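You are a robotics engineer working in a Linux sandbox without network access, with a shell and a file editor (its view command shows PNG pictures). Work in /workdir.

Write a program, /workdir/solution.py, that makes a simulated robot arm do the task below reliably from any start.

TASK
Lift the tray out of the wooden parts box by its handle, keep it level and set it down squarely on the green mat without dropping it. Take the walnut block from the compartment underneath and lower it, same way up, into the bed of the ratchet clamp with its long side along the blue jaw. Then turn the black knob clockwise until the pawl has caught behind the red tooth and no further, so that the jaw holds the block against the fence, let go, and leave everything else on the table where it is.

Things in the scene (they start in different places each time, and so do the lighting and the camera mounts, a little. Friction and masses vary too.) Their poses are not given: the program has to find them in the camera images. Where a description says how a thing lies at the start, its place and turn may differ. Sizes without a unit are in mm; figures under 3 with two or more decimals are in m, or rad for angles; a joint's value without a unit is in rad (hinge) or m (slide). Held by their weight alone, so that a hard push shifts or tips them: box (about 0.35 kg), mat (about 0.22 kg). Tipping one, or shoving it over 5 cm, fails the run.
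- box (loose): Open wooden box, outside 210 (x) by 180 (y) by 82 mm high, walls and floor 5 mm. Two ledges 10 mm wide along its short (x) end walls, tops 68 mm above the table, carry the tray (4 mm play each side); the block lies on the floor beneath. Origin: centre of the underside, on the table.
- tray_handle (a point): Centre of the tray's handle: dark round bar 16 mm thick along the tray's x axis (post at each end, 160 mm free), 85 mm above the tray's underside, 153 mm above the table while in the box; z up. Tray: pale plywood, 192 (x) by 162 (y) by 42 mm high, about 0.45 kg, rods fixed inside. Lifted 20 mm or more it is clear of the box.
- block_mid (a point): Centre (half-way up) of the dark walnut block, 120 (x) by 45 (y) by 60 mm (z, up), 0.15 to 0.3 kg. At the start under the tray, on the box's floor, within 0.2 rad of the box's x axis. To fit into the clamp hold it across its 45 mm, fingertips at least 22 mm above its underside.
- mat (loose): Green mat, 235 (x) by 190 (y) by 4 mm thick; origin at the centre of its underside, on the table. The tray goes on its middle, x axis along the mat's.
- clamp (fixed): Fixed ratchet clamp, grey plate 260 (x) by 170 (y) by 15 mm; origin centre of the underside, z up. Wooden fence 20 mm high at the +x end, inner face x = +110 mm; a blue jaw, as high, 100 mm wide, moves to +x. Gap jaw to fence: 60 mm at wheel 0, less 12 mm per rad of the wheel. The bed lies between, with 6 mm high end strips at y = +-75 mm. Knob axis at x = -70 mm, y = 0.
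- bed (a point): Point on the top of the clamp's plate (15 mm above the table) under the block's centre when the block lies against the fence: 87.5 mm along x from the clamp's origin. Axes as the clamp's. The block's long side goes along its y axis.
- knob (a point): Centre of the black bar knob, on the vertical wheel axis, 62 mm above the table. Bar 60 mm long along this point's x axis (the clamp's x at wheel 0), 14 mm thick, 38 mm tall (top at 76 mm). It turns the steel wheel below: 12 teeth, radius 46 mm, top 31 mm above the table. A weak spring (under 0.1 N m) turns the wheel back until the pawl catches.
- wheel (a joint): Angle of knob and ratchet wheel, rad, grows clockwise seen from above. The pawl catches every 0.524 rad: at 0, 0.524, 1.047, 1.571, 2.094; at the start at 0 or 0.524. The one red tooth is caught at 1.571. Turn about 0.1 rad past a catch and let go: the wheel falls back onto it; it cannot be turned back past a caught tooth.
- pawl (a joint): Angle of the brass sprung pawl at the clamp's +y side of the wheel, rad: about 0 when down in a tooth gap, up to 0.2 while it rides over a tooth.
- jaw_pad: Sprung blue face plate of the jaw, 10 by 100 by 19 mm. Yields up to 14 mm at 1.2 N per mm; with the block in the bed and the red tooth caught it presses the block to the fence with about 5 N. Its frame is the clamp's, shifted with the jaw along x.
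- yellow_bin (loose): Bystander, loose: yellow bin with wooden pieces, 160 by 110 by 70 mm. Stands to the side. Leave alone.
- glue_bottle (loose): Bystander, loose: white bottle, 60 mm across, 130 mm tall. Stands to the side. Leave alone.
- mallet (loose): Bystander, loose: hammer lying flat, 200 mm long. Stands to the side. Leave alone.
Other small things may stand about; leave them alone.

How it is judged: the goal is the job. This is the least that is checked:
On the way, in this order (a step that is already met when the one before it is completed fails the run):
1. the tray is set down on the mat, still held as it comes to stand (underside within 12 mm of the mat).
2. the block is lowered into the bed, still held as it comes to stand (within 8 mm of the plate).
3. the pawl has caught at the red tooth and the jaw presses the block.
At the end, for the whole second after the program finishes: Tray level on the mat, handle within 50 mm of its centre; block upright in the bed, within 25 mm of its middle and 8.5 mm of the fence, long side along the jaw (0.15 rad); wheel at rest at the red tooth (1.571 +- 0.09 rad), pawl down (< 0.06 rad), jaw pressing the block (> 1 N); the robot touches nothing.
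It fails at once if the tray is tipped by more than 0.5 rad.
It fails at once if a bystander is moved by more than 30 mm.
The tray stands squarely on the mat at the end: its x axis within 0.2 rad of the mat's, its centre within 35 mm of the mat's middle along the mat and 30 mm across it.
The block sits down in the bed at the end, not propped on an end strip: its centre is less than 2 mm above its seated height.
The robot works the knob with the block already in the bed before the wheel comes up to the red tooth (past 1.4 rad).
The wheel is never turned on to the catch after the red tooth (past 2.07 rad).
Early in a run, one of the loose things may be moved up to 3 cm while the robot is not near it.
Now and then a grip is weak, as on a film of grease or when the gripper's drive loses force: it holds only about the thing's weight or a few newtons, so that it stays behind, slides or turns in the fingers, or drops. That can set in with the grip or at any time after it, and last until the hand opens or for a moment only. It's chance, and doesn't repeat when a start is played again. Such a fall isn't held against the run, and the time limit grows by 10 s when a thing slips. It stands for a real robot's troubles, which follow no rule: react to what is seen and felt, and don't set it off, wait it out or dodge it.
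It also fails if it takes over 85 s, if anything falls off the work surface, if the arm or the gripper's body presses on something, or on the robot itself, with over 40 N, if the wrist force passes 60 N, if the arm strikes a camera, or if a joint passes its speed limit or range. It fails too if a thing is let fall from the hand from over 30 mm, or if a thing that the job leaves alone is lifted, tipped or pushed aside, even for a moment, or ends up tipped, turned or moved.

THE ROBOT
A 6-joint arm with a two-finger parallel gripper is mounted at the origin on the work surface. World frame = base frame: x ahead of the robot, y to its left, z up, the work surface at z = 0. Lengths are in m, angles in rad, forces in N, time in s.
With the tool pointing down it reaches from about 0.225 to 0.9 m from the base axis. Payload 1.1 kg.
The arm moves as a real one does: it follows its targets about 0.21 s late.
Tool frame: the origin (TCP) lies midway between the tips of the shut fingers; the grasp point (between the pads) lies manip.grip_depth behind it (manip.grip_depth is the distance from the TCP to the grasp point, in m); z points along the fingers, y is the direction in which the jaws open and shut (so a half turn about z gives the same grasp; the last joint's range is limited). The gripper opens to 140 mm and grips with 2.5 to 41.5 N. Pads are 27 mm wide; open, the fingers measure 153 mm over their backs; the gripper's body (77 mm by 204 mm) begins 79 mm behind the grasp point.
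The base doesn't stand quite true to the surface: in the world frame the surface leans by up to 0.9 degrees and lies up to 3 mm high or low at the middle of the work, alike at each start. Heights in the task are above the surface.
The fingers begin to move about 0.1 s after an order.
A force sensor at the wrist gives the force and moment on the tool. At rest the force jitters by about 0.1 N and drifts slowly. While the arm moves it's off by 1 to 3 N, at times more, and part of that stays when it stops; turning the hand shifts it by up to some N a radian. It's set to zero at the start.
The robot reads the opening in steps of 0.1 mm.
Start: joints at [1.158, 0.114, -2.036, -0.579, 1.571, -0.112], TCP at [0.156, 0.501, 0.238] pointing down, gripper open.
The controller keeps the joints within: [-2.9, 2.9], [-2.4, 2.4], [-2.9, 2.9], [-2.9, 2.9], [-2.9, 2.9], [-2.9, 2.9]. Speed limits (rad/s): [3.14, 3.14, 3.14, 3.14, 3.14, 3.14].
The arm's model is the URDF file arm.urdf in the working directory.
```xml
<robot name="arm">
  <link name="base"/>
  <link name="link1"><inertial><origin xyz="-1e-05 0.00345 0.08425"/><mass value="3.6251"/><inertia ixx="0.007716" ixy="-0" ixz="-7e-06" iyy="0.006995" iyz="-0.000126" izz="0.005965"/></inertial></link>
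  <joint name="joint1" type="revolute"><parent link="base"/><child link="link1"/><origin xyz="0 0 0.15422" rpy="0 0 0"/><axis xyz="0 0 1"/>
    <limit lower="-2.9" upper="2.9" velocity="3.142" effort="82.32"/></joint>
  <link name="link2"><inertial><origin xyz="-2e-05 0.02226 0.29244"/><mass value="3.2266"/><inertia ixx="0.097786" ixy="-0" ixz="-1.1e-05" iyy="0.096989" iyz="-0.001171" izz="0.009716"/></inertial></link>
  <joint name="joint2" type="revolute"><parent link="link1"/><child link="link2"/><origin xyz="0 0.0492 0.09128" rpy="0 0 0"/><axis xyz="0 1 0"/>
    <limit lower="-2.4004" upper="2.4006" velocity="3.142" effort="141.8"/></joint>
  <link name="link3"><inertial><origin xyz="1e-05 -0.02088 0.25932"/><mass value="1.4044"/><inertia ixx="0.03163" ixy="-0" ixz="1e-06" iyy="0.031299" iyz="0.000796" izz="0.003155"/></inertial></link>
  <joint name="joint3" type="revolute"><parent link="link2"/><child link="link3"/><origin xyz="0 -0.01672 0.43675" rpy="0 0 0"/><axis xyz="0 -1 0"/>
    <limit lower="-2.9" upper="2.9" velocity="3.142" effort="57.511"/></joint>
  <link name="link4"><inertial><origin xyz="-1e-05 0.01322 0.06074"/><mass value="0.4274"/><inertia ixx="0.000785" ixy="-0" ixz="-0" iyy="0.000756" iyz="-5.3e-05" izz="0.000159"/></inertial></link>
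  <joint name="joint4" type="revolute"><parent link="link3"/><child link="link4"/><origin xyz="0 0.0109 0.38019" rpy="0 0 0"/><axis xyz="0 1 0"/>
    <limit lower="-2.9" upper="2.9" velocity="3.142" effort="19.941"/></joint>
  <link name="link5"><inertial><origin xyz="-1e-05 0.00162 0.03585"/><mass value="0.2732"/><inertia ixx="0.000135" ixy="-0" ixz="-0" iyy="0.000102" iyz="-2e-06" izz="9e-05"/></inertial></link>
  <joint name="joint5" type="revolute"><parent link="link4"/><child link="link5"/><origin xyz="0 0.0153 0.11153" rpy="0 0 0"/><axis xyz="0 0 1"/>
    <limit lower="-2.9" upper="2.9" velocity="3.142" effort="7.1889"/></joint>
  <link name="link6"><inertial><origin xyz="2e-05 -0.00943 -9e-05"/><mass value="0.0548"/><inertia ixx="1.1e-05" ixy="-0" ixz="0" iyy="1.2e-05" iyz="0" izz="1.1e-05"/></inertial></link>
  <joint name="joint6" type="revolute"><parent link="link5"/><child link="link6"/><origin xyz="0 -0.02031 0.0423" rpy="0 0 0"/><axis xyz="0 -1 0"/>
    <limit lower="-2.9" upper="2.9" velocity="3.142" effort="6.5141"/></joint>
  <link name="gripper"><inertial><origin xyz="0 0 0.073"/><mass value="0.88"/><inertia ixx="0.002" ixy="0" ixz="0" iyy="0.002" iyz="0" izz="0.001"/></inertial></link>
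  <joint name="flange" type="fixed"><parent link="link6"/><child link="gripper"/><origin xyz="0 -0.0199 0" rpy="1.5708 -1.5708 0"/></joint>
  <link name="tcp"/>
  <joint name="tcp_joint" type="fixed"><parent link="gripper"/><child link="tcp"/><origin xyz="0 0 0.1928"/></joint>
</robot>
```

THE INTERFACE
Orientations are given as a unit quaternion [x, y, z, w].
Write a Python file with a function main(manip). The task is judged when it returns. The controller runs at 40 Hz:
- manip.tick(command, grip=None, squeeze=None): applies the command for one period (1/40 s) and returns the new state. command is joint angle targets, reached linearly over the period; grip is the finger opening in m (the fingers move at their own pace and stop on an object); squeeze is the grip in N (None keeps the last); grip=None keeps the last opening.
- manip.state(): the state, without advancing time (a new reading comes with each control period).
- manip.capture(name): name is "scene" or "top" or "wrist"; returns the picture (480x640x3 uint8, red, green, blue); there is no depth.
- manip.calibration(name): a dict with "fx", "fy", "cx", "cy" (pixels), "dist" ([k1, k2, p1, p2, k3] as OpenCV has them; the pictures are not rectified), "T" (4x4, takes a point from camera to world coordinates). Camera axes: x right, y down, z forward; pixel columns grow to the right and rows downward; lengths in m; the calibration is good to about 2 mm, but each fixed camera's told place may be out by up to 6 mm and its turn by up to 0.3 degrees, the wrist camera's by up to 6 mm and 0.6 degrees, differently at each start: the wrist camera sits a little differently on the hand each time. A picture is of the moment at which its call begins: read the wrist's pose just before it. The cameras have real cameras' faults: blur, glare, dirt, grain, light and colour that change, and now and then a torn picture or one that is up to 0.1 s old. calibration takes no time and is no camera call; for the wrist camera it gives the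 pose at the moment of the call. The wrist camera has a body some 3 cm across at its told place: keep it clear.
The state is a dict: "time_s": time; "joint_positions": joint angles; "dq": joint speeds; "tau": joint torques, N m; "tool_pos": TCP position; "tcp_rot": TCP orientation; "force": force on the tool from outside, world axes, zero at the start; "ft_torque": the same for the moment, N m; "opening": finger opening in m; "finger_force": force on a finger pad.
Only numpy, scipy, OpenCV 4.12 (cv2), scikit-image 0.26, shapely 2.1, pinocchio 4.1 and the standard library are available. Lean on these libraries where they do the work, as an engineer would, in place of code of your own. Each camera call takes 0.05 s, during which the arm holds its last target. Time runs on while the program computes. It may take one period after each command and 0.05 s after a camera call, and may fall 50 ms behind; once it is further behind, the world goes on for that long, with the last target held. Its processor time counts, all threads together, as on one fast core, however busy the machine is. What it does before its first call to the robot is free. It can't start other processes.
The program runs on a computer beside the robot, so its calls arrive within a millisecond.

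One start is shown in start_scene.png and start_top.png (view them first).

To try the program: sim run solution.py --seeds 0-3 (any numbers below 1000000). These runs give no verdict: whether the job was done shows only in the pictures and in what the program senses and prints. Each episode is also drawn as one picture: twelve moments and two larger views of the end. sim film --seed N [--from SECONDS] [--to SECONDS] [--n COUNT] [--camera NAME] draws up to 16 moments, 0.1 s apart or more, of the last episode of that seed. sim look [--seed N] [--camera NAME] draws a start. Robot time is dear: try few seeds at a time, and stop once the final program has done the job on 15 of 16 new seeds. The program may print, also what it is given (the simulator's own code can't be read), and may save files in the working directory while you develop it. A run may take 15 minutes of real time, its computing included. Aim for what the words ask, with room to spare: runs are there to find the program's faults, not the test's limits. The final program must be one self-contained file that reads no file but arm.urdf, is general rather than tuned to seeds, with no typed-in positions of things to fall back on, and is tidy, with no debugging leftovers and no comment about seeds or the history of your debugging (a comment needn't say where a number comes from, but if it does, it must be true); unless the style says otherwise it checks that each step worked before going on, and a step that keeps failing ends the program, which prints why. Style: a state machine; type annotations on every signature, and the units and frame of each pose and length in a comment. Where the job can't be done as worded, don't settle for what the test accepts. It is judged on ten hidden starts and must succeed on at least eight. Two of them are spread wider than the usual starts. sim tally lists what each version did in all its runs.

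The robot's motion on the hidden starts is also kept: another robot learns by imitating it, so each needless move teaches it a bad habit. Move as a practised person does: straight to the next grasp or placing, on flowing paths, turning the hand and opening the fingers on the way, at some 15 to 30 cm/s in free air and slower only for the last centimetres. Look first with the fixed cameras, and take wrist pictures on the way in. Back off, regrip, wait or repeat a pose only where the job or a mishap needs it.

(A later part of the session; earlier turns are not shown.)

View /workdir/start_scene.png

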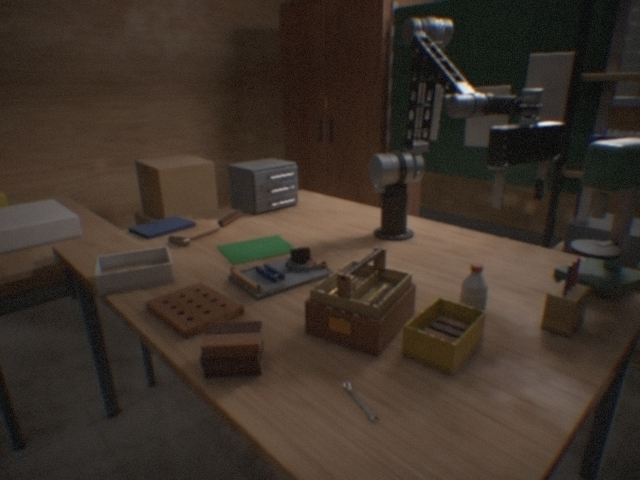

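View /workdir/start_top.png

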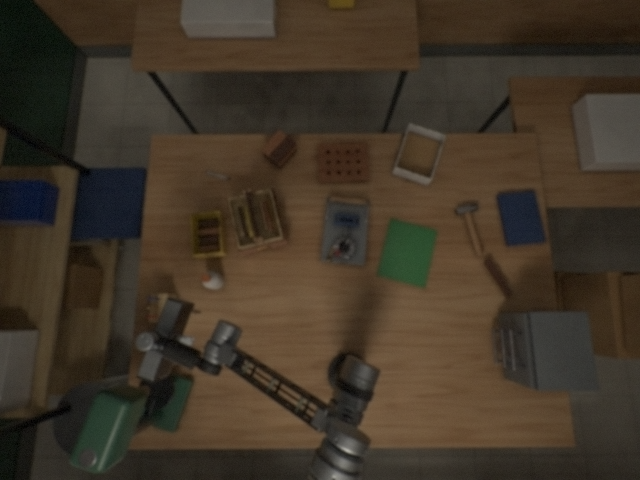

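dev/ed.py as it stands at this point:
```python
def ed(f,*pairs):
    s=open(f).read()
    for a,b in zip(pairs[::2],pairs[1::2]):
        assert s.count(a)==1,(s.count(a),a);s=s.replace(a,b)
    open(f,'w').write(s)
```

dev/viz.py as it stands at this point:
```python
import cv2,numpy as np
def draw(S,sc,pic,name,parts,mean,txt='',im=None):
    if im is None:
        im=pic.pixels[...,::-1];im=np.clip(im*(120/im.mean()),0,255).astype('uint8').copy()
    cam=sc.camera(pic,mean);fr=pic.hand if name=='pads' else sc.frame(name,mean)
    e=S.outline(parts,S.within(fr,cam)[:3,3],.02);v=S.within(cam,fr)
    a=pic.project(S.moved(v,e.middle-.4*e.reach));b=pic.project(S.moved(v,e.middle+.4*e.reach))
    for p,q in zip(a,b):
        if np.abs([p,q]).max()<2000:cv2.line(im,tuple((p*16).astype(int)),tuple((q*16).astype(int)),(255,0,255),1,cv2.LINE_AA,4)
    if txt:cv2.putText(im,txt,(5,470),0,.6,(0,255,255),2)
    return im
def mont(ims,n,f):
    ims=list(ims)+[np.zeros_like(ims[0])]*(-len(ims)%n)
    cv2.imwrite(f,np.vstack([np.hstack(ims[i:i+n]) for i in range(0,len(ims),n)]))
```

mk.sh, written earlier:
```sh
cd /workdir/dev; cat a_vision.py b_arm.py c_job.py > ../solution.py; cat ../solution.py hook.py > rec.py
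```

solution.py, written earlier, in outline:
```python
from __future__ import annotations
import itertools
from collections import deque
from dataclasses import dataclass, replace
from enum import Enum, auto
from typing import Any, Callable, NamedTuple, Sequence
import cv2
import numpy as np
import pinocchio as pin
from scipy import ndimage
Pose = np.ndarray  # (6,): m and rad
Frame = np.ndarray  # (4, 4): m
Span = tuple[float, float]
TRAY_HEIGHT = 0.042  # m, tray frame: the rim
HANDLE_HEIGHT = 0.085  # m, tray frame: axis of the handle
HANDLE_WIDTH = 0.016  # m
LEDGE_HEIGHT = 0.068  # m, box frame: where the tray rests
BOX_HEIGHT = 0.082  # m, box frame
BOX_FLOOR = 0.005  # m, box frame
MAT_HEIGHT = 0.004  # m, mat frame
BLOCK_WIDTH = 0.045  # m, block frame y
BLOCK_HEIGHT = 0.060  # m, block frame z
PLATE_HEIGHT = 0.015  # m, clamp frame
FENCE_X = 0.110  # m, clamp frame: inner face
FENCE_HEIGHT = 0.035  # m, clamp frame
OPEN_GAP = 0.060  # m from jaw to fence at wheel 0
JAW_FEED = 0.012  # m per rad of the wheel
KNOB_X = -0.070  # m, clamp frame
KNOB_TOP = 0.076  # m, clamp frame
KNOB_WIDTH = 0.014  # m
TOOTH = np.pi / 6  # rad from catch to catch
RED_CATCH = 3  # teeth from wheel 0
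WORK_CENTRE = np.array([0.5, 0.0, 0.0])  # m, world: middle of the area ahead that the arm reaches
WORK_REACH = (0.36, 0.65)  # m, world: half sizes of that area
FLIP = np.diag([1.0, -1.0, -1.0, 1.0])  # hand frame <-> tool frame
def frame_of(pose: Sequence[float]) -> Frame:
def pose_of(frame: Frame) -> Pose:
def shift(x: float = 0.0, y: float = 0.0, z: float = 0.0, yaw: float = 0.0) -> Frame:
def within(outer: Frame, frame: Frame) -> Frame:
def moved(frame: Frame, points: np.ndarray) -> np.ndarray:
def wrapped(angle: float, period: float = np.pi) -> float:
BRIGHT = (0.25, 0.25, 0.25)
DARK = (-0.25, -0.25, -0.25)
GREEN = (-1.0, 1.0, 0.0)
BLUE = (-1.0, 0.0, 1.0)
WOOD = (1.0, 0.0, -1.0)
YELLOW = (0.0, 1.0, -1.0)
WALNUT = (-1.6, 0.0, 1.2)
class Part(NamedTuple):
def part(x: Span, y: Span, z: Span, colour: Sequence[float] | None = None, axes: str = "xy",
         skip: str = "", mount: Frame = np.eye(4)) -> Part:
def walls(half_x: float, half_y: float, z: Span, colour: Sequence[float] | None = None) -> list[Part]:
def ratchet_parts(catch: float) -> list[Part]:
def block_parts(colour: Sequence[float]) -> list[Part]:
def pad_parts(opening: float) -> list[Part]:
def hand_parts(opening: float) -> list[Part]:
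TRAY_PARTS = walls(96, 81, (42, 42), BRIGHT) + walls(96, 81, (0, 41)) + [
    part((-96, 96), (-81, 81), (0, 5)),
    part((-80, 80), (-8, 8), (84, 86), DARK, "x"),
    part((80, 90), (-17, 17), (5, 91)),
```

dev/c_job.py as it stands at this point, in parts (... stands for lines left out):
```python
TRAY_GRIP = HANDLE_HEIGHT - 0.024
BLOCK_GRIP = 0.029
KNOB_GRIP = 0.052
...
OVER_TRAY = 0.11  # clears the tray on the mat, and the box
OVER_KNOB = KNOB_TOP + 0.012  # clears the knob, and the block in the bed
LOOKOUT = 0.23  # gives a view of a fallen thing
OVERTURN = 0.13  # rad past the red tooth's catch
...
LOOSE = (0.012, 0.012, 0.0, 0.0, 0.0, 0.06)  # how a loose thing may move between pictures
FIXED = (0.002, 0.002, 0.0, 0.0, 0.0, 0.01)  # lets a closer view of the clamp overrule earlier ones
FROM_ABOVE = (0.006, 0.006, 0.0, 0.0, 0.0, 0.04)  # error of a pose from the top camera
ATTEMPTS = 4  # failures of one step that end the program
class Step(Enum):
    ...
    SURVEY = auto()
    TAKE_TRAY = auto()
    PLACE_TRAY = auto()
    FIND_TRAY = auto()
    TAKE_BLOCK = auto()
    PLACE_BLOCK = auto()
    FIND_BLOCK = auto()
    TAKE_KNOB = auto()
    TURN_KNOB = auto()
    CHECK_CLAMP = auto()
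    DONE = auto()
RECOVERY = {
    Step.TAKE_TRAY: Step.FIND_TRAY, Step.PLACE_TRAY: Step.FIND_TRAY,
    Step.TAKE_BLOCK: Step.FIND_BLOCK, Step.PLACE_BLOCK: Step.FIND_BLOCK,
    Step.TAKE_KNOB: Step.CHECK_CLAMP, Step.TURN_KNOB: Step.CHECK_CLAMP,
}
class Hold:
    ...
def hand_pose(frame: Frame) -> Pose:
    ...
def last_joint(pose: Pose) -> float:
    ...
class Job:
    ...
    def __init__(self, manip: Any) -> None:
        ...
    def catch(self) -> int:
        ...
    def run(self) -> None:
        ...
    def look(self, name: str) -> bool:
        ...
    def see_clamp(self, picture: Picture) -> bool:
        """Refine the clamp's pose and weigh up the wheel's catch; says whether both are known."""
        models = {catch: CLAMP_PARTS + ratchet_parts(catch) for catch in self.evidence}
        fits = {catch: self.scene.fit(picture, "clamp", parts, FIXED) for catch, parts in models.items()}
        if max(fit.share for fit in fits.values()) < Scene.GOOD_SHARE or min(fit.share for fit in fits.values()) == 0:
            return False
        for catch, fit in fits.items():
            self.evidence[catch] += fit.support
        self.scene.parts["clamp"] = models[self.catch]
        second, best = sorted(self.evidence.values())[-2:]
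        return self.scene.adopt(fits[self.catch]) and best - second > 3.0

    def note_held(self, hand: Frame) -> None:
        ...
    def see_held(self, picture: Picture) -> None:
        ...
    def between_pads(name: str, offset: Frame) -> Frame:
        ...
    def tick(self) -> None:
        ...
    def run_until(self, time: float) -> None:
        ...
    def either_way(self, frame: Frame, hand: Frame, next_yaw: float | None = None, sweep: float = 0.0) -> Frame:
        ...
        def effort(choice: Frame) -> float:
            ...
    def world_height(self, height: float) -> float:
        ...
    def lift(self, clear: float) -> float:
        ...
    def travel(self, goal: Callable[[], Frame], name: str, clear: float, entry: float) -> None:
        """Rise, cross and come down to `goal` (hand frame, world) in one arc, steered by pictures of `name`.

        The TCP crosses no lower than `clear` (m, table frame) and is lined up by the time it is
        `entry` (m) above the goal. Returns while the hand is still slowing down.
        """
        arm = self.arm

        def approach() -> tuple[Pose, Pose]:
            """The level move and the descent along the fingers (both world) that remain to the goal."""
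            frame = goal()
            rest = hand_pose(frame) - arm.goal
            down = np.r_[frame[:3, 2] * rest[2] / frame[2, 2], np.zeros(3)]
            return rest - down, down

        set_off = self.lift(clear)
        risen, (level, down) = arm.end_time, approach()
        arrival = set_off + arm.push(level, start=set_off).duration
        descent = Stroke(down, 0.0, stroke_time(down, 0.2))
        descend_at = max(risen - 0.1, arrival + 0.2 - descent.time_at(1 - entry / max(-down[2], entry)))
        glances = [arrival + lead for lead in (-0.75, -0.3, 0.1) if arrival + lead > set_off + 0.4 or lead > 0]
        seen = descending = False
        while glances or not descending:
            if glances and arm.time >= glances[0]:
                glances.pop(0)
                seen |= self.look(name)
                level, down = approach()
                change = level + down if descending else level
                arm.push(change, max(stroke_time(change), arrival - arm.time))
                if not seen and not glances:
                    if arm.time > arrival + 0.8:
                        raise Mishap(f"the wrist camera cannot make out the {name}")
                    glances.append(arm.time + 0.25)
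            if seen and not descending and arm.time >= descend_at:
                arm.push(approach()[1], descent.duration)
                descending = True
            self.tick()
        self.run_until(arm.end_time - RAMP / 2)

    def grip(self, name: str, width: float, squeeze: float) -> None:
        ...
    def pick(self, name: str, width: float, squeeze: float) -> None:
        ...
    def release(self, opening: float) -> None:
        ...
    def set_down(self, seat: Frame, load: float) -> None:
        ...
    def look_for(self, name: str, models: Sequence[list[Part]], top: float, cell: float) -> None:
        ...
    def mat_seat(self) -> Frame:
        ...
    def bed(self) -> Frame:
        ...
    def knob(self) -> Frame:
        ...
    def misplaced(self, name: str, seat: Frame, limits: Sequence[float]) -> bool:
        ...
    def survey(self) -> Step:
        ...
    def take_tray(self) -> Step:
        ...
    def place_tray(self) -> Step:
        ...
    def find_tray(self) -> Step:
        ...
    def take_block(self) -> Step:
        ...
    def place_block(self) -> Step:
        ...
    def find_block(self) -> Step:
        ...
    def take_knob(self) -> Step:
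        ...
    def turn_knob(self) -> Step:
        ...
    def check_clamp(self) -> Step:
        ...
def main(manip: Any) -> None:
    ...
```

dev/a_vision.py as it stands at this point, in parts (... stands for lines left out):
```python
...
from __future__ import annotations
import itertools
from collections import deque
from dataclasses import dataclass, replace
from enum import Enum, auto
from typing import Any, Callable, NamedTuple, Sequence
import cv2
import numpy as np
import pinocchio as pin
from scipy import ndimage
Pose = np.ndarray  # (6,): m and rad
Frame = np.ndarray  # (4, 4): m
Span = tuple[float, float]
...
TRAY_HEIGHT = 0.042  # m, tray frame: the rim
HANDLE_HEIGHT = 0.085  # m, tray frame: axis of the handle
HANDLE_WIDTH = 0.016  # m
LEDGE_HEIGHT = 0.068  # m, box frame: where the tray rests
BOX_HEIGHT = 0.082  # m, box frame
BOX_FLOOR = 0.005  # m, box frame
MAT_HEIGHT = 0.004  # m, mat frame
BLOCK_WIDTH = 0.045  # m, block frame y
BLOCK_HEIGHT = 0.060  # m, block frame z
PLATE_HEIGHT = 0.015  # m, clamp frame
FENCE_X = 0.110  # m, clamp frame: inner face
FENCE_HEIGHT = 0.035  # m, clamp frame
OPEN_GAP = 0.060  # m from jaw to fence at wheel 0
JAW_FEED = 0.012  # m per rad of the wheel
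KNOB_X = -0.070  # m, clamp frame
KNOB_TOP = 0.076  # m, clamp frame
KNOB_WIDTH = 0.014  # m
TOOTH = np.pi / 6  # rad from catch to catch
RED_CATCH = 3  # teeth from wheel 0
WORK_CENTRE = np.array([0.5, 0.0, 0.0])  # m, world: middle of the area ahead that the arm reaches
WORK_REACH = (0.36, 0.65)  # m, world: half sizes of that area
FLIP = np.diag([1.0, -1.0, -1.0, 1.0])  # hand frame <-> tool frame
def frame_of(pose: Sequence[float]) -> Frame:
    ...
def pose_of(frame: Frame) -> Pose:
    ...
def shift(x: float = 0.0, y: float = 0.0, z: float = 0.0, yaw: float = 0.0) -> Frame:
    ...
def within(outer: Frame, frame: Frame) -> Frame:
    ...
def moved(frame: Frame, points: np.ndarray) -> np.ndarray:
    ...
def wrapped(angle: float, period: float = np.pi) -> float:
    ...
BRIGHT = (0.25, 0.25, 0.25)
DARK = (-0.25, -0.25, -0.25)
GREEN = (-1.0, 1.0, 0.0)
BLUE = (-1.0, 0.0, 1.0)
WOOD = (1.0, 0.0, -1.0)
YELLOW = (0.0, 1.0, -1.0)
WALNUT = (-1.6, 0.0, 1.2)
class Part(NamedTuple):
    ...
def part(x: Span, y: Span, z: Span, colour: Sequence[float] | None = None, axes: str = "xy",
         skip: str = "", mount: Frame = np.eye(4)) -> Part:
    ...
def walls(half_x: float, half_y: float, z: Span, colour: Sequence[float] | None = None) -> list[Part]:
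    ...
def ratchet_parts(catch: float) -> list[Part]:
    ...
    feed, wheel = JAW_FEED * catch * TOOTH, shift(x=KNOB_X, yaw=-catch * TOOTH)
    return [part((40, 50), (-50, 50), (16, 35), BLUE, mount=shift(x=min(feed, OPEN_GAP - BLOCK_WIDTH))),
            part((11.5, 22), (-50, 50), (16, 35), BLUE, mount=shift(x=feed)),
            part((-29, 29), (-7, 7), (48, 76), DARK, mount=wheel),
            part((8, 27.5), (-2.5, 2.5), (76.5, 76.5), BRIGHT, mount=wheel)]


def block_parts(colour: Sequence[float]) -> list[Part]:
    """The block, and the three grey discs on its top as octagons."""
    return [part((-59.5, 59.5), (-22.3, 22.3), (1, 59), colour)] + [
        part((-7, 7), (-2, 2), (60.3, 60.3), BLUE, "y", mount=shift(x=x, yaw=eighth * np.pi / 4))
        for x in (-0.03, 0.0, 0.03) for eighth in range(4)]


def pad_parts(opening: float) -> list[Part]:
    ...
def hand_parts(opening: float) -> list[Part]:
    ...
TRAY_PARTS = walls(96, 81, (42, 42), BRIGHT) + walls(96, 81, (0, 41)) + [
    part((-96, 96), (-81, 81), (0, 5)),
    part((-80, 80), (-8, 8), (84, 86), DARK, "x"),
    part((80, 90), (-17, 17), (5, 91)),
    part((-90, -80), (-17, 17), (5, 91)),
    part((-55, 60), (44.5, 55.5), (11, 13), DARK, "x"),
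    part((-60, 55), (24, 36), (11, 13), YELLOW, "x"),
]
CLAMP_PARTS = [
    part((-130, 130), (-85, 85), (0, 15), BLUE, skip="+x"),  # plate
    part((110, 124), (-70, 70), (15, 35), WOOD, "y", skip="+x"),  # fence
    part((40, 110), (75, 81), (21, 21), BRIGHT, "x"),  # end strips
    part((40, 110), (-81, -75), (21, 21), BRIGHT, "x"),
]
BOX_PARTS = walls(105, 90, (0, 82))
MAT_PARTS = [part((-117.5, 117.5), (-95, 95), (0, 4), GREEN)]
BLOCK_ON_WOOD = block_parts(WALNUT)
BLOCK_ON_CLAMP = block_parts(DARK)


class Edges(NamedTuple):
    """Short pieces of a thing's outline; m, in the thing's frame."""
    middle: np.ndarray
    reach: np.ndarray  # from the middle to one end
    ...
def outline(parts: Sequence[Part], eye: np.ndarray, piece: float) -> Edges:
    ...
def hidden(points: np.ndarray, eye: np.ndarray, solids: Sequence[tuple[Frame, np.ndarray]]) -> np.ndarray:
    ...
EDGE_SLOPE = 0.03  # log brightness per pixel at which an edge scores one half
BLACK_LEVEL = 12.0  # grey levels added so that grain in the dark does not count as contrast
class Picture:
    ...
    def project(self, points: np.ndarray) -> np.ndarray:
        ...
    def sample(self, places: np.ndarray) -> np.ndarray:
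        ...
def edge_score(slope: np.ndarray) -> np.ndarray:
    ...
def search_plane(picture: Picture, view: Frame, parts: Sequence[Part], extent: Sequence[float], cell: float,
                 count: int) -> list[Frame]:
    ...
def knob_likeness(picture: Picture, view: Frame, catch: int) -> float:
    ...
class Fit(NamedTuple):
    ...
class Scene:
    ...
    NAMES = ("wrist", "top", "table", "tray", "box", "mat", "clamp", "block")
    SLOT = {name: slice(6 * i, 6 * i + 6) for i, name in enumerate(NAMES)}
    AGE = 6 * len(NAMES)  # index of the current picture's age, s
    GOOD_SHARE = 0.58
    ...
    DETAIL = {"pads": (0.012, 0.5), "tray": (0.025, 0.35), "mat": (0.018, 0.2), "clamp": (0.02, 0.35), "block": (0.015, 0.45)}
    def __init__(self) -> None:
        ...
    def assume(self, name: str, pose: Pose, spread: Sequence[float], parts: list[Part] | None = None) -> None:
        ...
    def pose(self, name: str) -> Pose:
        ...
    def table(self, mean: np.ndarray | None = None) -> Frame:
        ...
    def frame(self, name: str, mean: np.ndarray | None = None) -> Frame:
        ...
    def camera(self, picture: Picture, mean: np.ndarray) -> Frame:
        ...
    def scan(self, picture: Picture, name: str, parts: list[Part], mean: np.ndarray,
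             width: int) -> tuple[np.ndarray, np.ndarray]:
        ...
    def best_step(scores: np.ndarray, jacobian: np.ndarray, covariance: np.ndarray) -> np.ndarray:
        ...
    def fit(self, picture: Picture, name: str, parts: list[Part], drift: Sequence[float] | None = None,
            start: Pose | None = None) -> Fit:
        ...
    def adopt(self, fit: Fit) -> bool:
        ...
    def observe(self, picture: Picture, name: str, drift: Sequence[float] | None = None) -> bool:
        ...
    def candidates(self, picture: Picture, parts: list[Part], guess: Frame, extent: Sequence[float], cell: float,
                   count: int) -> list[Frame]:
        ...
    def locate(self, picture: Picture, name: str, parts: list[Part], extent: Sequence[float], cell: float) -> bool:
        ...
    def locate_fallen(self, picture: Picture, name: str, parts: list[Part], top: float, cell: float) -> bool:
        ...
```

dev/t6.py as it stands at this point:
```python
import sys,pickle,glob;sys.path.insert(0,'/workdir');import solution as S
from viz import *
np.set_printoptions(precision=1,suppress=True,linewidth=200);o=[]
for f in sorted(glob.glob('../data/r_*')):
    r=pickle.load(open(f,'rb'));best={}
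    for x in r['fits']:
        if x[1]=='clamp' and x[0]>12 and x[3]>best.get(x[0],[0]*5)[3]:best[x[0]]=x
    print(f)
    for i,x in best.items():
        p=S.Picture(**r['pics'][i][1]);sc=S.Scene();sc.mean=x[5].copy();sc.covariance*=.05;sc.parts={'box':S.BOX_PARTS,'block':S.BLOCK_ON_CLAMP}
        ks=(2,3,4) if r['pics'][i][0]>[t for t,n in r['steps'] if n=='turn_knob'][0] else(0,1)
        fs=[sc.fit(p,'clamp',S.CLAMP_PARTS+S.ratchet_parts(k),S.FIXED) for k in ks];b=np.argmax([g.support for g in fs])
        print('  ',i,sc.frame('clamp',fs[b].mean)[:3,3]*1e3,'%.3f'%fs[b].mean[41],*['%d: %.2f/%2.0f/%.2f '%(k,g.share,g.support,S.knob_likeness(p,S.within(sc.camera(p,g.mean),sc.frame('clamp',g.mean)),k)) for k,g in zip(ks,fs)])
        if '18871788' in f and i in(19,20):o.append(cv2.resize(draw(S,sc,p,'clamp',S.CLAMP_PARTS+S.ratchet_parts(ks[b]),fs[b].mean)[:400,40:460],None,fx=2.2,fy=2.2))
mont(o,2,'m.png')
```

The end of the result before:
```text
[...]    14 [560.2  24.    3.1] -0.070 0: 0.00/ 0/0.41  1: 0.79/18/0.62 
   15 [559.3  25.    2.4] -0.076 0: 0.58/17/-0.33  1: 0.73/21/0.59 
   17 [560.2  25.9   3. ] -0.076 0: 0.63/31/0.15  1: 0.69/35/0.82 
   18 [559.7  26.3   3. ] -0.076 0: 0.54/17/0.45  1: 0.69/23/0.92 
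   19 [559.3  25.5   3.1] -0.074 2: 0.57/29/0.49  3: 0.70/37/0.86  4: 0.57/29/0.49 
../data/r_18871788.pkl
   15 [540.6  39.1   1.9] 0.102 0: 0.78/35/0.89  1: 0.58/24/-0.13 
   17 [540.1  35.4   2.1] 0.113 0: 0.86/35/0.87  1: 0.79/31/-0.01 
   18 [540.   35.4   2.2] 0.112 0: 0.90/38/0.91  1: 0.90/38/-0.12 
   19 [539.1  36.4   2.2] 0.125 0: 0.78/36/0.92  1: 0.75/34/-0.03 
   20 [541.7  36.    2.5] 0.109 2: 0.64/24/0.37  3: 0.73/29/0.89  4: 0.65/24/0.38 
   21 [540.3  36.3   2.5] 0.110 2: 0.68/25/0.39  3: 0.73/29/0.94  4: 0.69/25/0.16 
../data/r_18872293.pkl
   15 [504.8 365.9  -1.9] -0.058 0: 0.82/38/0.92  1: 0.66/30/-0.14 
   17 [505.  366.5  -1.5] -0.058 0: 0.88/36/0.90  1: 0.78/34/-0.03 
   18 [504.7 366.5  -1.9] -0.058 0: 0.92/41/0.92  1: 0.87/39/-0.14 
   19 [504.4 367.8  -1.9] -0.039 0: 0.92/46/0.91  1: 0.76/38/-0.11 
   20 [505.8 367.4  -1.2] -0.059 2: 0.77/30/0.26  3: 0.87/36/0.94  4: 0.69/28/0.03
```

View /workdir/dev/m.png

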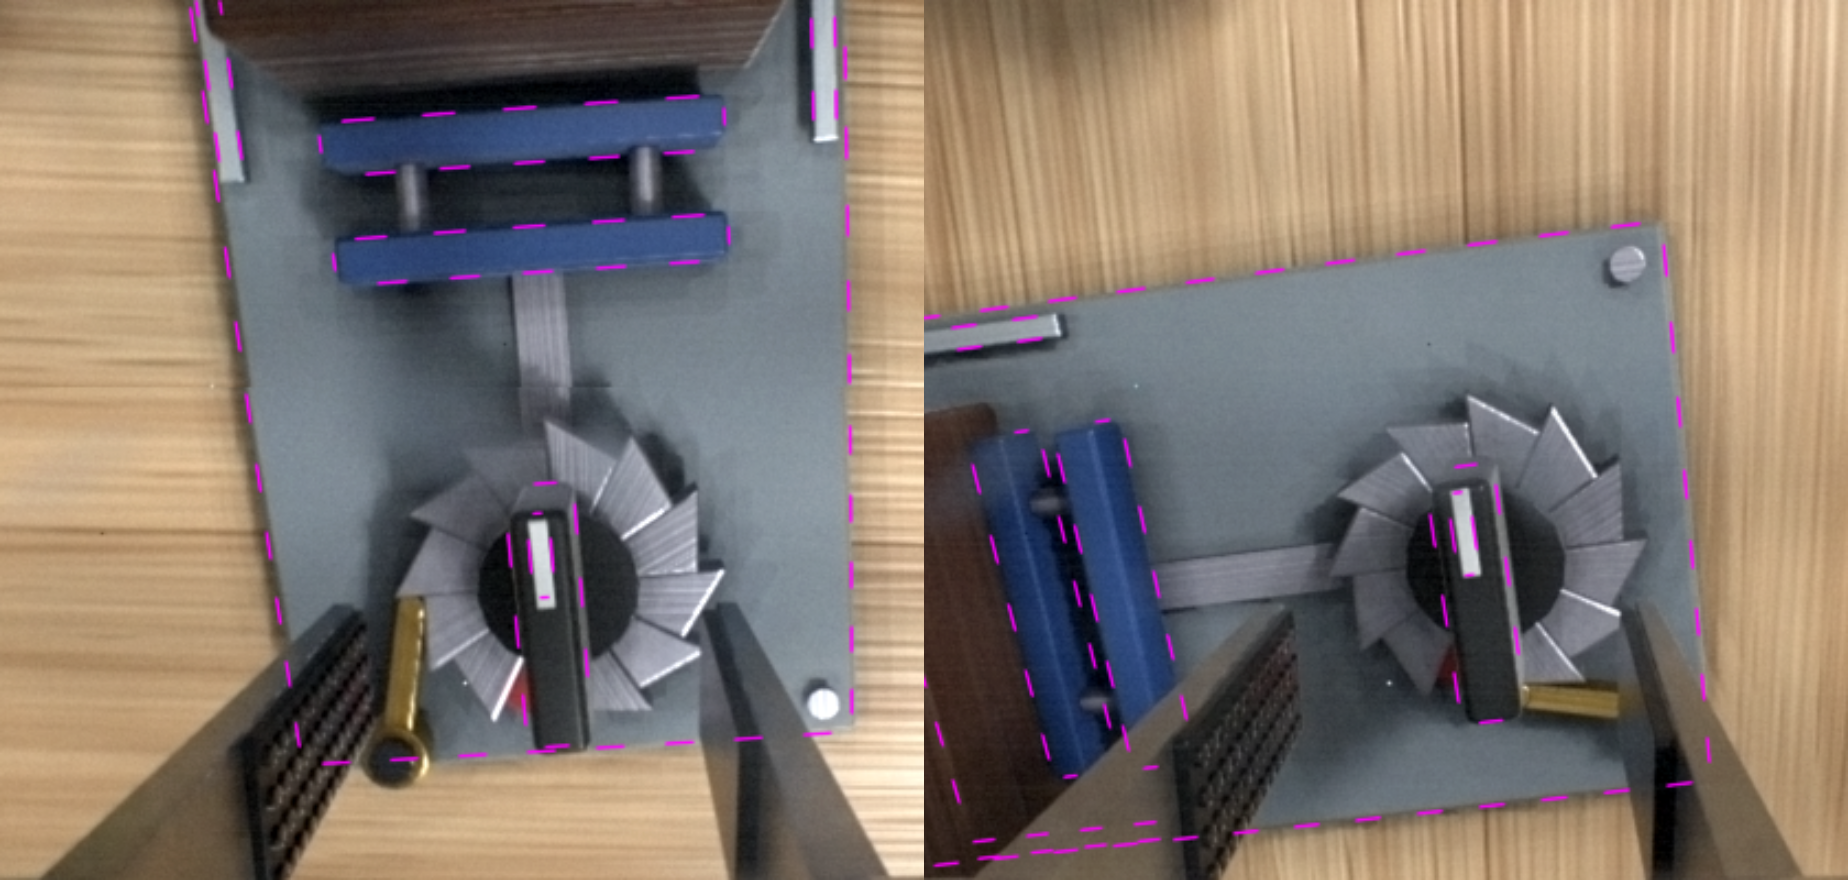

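```bash
cd /workdir/dev; python - <<'E'
from ed import ed
ed('c_job.py','''            self.evidence[catch] += fit.support
''','''            view = within(self.scene.camera(picture, fit.mean), self.scene.frame("clamp", fit.mean))
            self.evidence[catch] += knob_likeness(picture, view, catch) + fit.support / 30
''','best - second > 3.0','best - second > 0.25','(-0.75, -0.3, 0.1) if arrival + lead > set_off + 0.4 or lead > 0]','(-0.4, 0.0, 0.3) if arrival + lead > set_off + 0.3 or lead >= 0]')
ed('a_vision.py','block_parts(colour: Sequence[float])','block_parts(colour: Sequence[float], skip: str = "")','(1, 59), colour)','(1, 59), colour, skip=skip)','block_parts(DARK)','block_parts(DARK, skip="-z")')
E
sh mk.sh; cat > t7.py <<'E'
import sys,pickle,glob;sys.path.insert(0,'/workdir');import solution as S
from viz import *
for f in sorted(glob.glob('../data/r_*')):
    r=pickle.load(open(f,'rb'))
    for x in r['fits']:
        p=S.Picture(**r['pics'][x[0]][1]);p.twist*=0
        if x[1]=='block' and p.opening<.047:
            sc=S.Scene();sc.mean=x[5].copy();sc.covariance*=.02;row=[]
            sc.assume('block',S.pose_of(S.within(sc.table(),p.hand@S.shift(z=-.029))),[0.005, 0.005, 0.008, 0.08, 0.08, 0.01])
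            for m in(S.block_parts(S.DARK),S.BLOCK_ON_CLAMP):
                g=sc.fit(p,'block',m);row.append('%.2f %s'%(g.share,(S.pose_of(S.within(p.hand,sc.frame('block',g.mean)))*1e3).round()[[0,2,4]]))
            print(f[-12:-4],*row)
E
python t7.py
cat > fault.py <<'E'
import sys
step,dt,kind=sys.argv[1],float(sys.argv[2]),sys.argv[3]
open('/workdir/dev/f_%s.py'%sys.argv[4],'w').write(open('/workdir/dev/rec.py').read()+f'''
def FAULT(rec,st,grip,sq):
    t=[t for t,n in rec['steps'] if n=={step!r}]
    if not t or st['time_s']<t[0]+{dt} or rec.get('over'):return grip,sq
    if grip>0.005:rec['over']=1;return grip,sq
    w=rec.setdefault('w',st['opening'])
    if {kind!r}=='drop' and st['time_s']<t[0]+{dt}+.3:return w+.004,2.5
    return grip,2.5
''')
E
python fault.py place_tray 0 weak a; python fault.py place_tray 1.0 drop b; python fault.py place_block 0.3 drop c; python fault.py turn_knob 0.3 weak d; cd ..
sim run dev/f_a.py --seeds 9; sim run dev/f_b.py --seeds 10; sim run dev/f_c.py --seeds 11; sim run dev/f_d.py --seeds 12
```

```text
17732983 0.31 [ -4. -29. -18.] 0.29 [ -0. -26.   1.]
17732983 0.96 [ -2. -29. -64.] 0.95 [ -3. -30. -41.]
17732983 1.00 [ -2. -30. -63.] 1.00 [ -4. -30. -34.]
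17732983 0.96 [ -2. -29. -64.] 1.00 [ -4. -30. -35.]
18709082 1.00 [  0. -30. -14.] 1.00 [ -2. -31.  20.]
18709082 1.00 [  0. -31. -15.] 1.00 [ -2. -31.  17.]
18709082 0.96 [  0. -30. -11.] 1.00 [ -2. -31.  18.]
18710128 1.00 [ -2. -29.  34.] 1.00 [ -1. -29.  17.]
18710128 1.00 [ -2. -30.  28.] 1.00 [ -1. -30.  13.]
18710128 1.00 [ -2. -30.  28.] 1.00 [ -0. -30.  10.]
18710744 1.00 [ -4. -31.  47.] 1.00 [ -2. -31.  16.]
18710744 1.00 [ -4. -30.  55.] 1.00 [ -2. -30.  21.]
18710744 0.96 [ -4. -31.  48.] 1.00 [ -2. -30.  18.]
18713857 0.96 [  2. -31. -19.] 1.00 [  0. -32.   5.]
18713857 0.93 [ -3. -33.  41.] 0.92 [ -1. -32.  20.]
18713857 0.92 [ -3. -31.  48.] 0.91 [ -1. -32.  29.]
18713857 0.93 [ -3. -33.  44.] 0.92 [ -1. -32.  26.]
18867319 0.96 [ -0. -31. -12.] 1.00 [ -2. -31.  17.]
18867319 0.96 [ -2. -30.  18.] 0.92 [ -3. -29.  37.]
18867319 0.92 [ -2. -31.  11.] 0.95 [ -1. -32.  -7.]
18870425 1.00 [  0. -31. -10.] 1.00 [ -2. -31.  19.]
18870425 1.00 [  0. -31. -12.] 1.00 [ -2. -32.  21.]
18870425 0.85 [  0. -31.  -8.] 0.95 [ -3. -31.  33.]
18871788 1.00 [ -4. -30. -12.] 1.00 [ -5. -30.  10.]
18871788 0.92 [ -4. -31. -12.] 0.91 [ -5. -30.  11.]
18871788 1.00 [ -9. -30.  60.] 1.00 [ -6. -31.  13.]
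18872293 1.00 [  1. -31.  -5.] 1.00 [ -2. -31.  25.]
18872293 1.00 [  1. -30.  -3.] 1.00 [ -2. -31.  25.]
18872293 1.00 [ -2. -31.  31.] 1.00 [ -2. -31.  31.]
seed 9: ran (21.15 s, 0.47 s of it while the program computed)
  peaks (forces smoothed over 0.04 s; joint_speed as a share of its limit): {'wrist_N': 20.7, 'joint_speed': 0.52}
  printed:
      seat tray [ 3.9 -5.1 -0.5] {0: 0, 1: 0} held  0.74[  1  -2  56 -18]* 0.71[-1  0 35 -6] 0.80[  0   1 -31 -11]* 0.87[  1 -12 -61  -1]*
      placed tray [  1.   5.   2. -83.  -9.  -3.]
      seat block [-0.6 -0.8  0.7] {0: 2, 1: 6} held  1.00[ -2   0 -11  13] 1.00[-2 -1  1  8] 1.00[-2 -1 -5 15]
      placed block [  1.  -1.   4.  16. -17.   4.]
    Done after 19.6 s.
      ff  4.30:4 4.33:40 4.47:2 7.30:40 7.40:0 10.32:40 14.38:0 16.98:25 18.73:1
      gaps []
    REC 19098236 wrist [-1.2 -1.6  3.4 -4.4 -2.1 -1.3] table [  2.6  -7.9 -15.3]
       2t0.71/40 3t0.93/45 4t0.79/33 5m1.00/35 6t0.74/26 6m1.00/12 7t0.71/23 7m0.00/0 8t0.80/27 8m0.55/2 9t0.87/33 10t0.88/33 10m1.00/16 11b0.74/20 11b0.22/5 11b0.37/9 12b0.40/10 12b0.29/7 12b0.51/12 13b0.76/20 13b0.35/8 13b0.65/13 14b1.00/15 14c0.60/26 14c0.76/34 15b1.00/14 15c0.51/22 15c0.76/34 16b1.00/14 16c0.52/23 16c0.80/35 17b0.90/17 18c0.85/31 18c0.93/35 19c0.73/30 19c0.86/38 20c0.69/28 20c0.87/37 21c0.54/22 21c0.67/24 21c0.78/32 21c0.61/23
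seed 9 drawn, picture: /workdir/pics/film_36_9.png
1 run
seed 10: ran (27.76 s, 1.53 s of it while the program computed)
  peaks (forces smoothed over 0.04 s; joint_speed as a share of its limit): {'wrist_N': 14.06, 'joint_speed': 0.52}
  printed:
    5.6 s, PLACE_TRAY: the tray slipped out of the fingers
      seat tray [ 1.7 -1.1  2.4] {0: 0, 1: 0} held  0.18[ -7 -22  15 -22] 0.87[-4  0  6 16] 0.96[ -1   0 -11  20] 0.92[ -4   0 -12  17]
      placed tray [  7.  -1.   3. -26.   3.   3.]
      seat block [-0.5 -0.7  2.5] {0: 2, 1: 6} held  1.00[  0  -1 -14  14] 1.00[  0  -1 -16  18] 1.00[  0   0 -16  20]
      placed block [ -1.   0.   2.  28. -18.   5.]
    Done after 26.2 s.
      ff  4.04:5 4.07:40 5.17:2 10.22:40 13.50:0 16.40:40 21.02:0 23.57:25 25.32:1
      gaps [(6.9, 1.01)]
    REC 19152028 wrist [ 3.4 -3.5 -1.5 -3.9  7.2  1.8] table [  1.7  -7.6 -10.8]
       2t0.89/38 3t0.88/46 4t0.92/44 5m1.00/36 6t0.18/4 6m1.00/10 8t0.96/57 9t0.75/44 10t0.79/42 11m1.00/23 12t0.87/30 12m0.00/0 13t0.96/31 13m0.00/0 14t0.92/29 14m0.00/0 15t0.91/38 15m0.81/11 16b0.83/25 16b0.61/17 16b0.62/18 17b0.76/22 17b0.51/13 17b0.46/13 18b0.91/27 18b0.72/16 18b0.63/19 19b1.00/14 19c0.46/18 19c0.68/27 20b1.00/14 20c0.71/34 20c0.83/42 21b1.00/14 21c0.64/30 21c0.88/41 22b0.96/17 23c0.82/34 23c0.89/37 24c0.71/35 24c0.84/42 25c0.71/31 25c0.88/41 26c0.56/22 26c0.62/22 26c0.84/34 26c0.70/27
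seed 10 drawn, picture: /workdir/pics/film_37_10.png
1 run
seed 11: ran (33.79 s, 1.62 s of it while the program computed)
  peaks (forces smoothed over 0.04 s; joint_speed as a share of its limit): {'wrist_N': 13.19, 'joint_speed': 0.46}
  printed:
    7.8 s, PLACE_TRAY: the hand ran into something
      seat tray [ 1.  -0.4  2.9] {0: 0, 1: 0} held  0.90[  0   1 -21  -8] 0.84[  1   0   3 -12] 0.92[  0   0   3 -11] 0.88[  1   0   4 -11] 0.88[  0   0   4 -10]
      placed tray [ 1. -0.  3.  4. -7.  1.]
    14.6 s, PLACE_BLOCK: the block slipped out of the fingers
    22.4 s, PLACE_BLOCK: the block met something 15 mm above its place
    24.5 s, PLACE_BLOCK: the block met something 18 mm above its place
      seat block [-0.1 -0.9  5.3] {0: 5, 1: 14} held  0.95[ -2   4 -73  40]* 1.00[ -1   0 -72  15]* 1.00[  0   1 -71   9]* 0.89[  0   1 -67   6]* 1.00[ -1   0 -55  14]* 0.86[  0   0 -51   3] 0.95[  2   3 -74  -4]* 0.82[ -1  -2 -58   1]* 1.00[  1   2 -76  -2]*
      placed block [-0.  2.  3. 17. -9.  5.]
    Done after 32.3 s.
      ff  3.80:4 3.83:40 10.25:0 13.70:40 14.12:2 19.15:38 27.00:0 29.60:25 31.35:1
      gaps [(15.7, 1.2)]
    REC 19223974 wrist [-0.3 -5.  -1.2 -5.  -4.1 -0.5] table [ 1.5 -3.9 -6.8]
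       2t0.91/38 3t0.75/38 4t0.77/39 5m1.00/31 6t0.90/32 6m1.00/16 7t0.84/30 7m0.73/5 8t0.92/33 8m0.64/2 9m0.61/5 10t0.88/31 10m1.00/9 11t0.88/32 11m0.64/5 12t0.91/38 12m1.00/10 13b0.80/21 13b0.52/16 13b0.70/18 14b0.70/20 14b0.61/18 14b0.44/10 15b0.72/20 15b0.56/12 15b0.61/17 17b0.80/23 17b0.80/23 17b0.55/13 18b0.83/24 18b0.54/15 18b0.53/14 19b0.95/12 19c0.55/23 19c0.73/33 20b1.00/14 20c0.61/23 20c0.78/33 21b1.00/14 21c0.64/27 21c0.76/34 22b0.89/12 23b1.00/14 23c0.62/26 23c0.77/34 24b0.86/14 24c0.59/27 24c0.84/37 25b0.95/15 26b0.82/13 26c0.62/27 26c0.81/34 27b1.00/16 27c0.48/22 27c0.84/38 28b0.91/22 29c0.83/33 29c0.93/38 30c0.71/33 30c0.90/44 31c0.77/33 31c0.91/43 32c0.56/24 32c0.59/25 32c0.76/34 32c0.69/27
seed 11 drawn, picture: /workdir/pics/film_38_11.png
1 run
seed 12: ran (24.24 s, 0.67 s of it while the program computed)
  peaks (forces smoothed over 0.04 s; joint_speed as a share of its limit): {'wrist_N': 13.16, 'joint_speed': 0.56}
  printed:
      seat tray [0.9 0.4 0.8] {0: 0, 1: 0} held  0.92[ 1  1 -4 -7] 0.85[ 1  0 -1 -7] 0.83[ 1  0 -2 -8]
      placed tray [ 1.  4.  5. -3. -3. -3.]
      seat block [ 0.1 -1.   1. ] {0: 2, 1: 3} held  1.00[  0   0 -22  20] 0.95[ -1   0 -12  30] 1.00[  0  -1 -11  21]
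      placed block [ -0.   2.   2.  49. -26.   1.]
    Done after 22.7 s.
      ff  4.99:4 5.02:40 9.39:0 13.37:40 17.44:0 20.02:25 20.42:2 21.67:23 21.77:1
      gaps [(11.9, 0.12), (15.6, 0.12)]
    REC 19271744 wrist [ 0.8  0.4  5.6 -1.4  4.6  1.3] table [  2.5 -13.   -9.6]
       2t0.77/45 3t0.87/49 4t0.87/41 5m1.00/38 6t0.92/30 6m1.00/13 7t0.85/29 7m0.00/0 8t0.83/29 8m0.00/0 9t0.89/36 9m1.00/16 10b0.80/22 10b0.49/13 10b0.55/11 11b0.72/21 11b0.56/15 11b0.53/14 12b0.86/23 12b0.56/15 12b0.74/15 13b1.00/16 13c0.00/0 13c0.00/0 14b0.95/17 14c0.51/20 14c0.69/26 15b1.00/18 15c0.61/28 15c0.81/36 16b0.96/20 17c0.87/33 17c0.95/38 18c0.73/32 18c0.84/40 19c0.67/30 19c0.84/39 20c0.60/24 20c0.62/24 20c0.72/30 20c0.66/27
seed 12 drawn, picture: /workdir/pics/film_39_12.png
1 run
```

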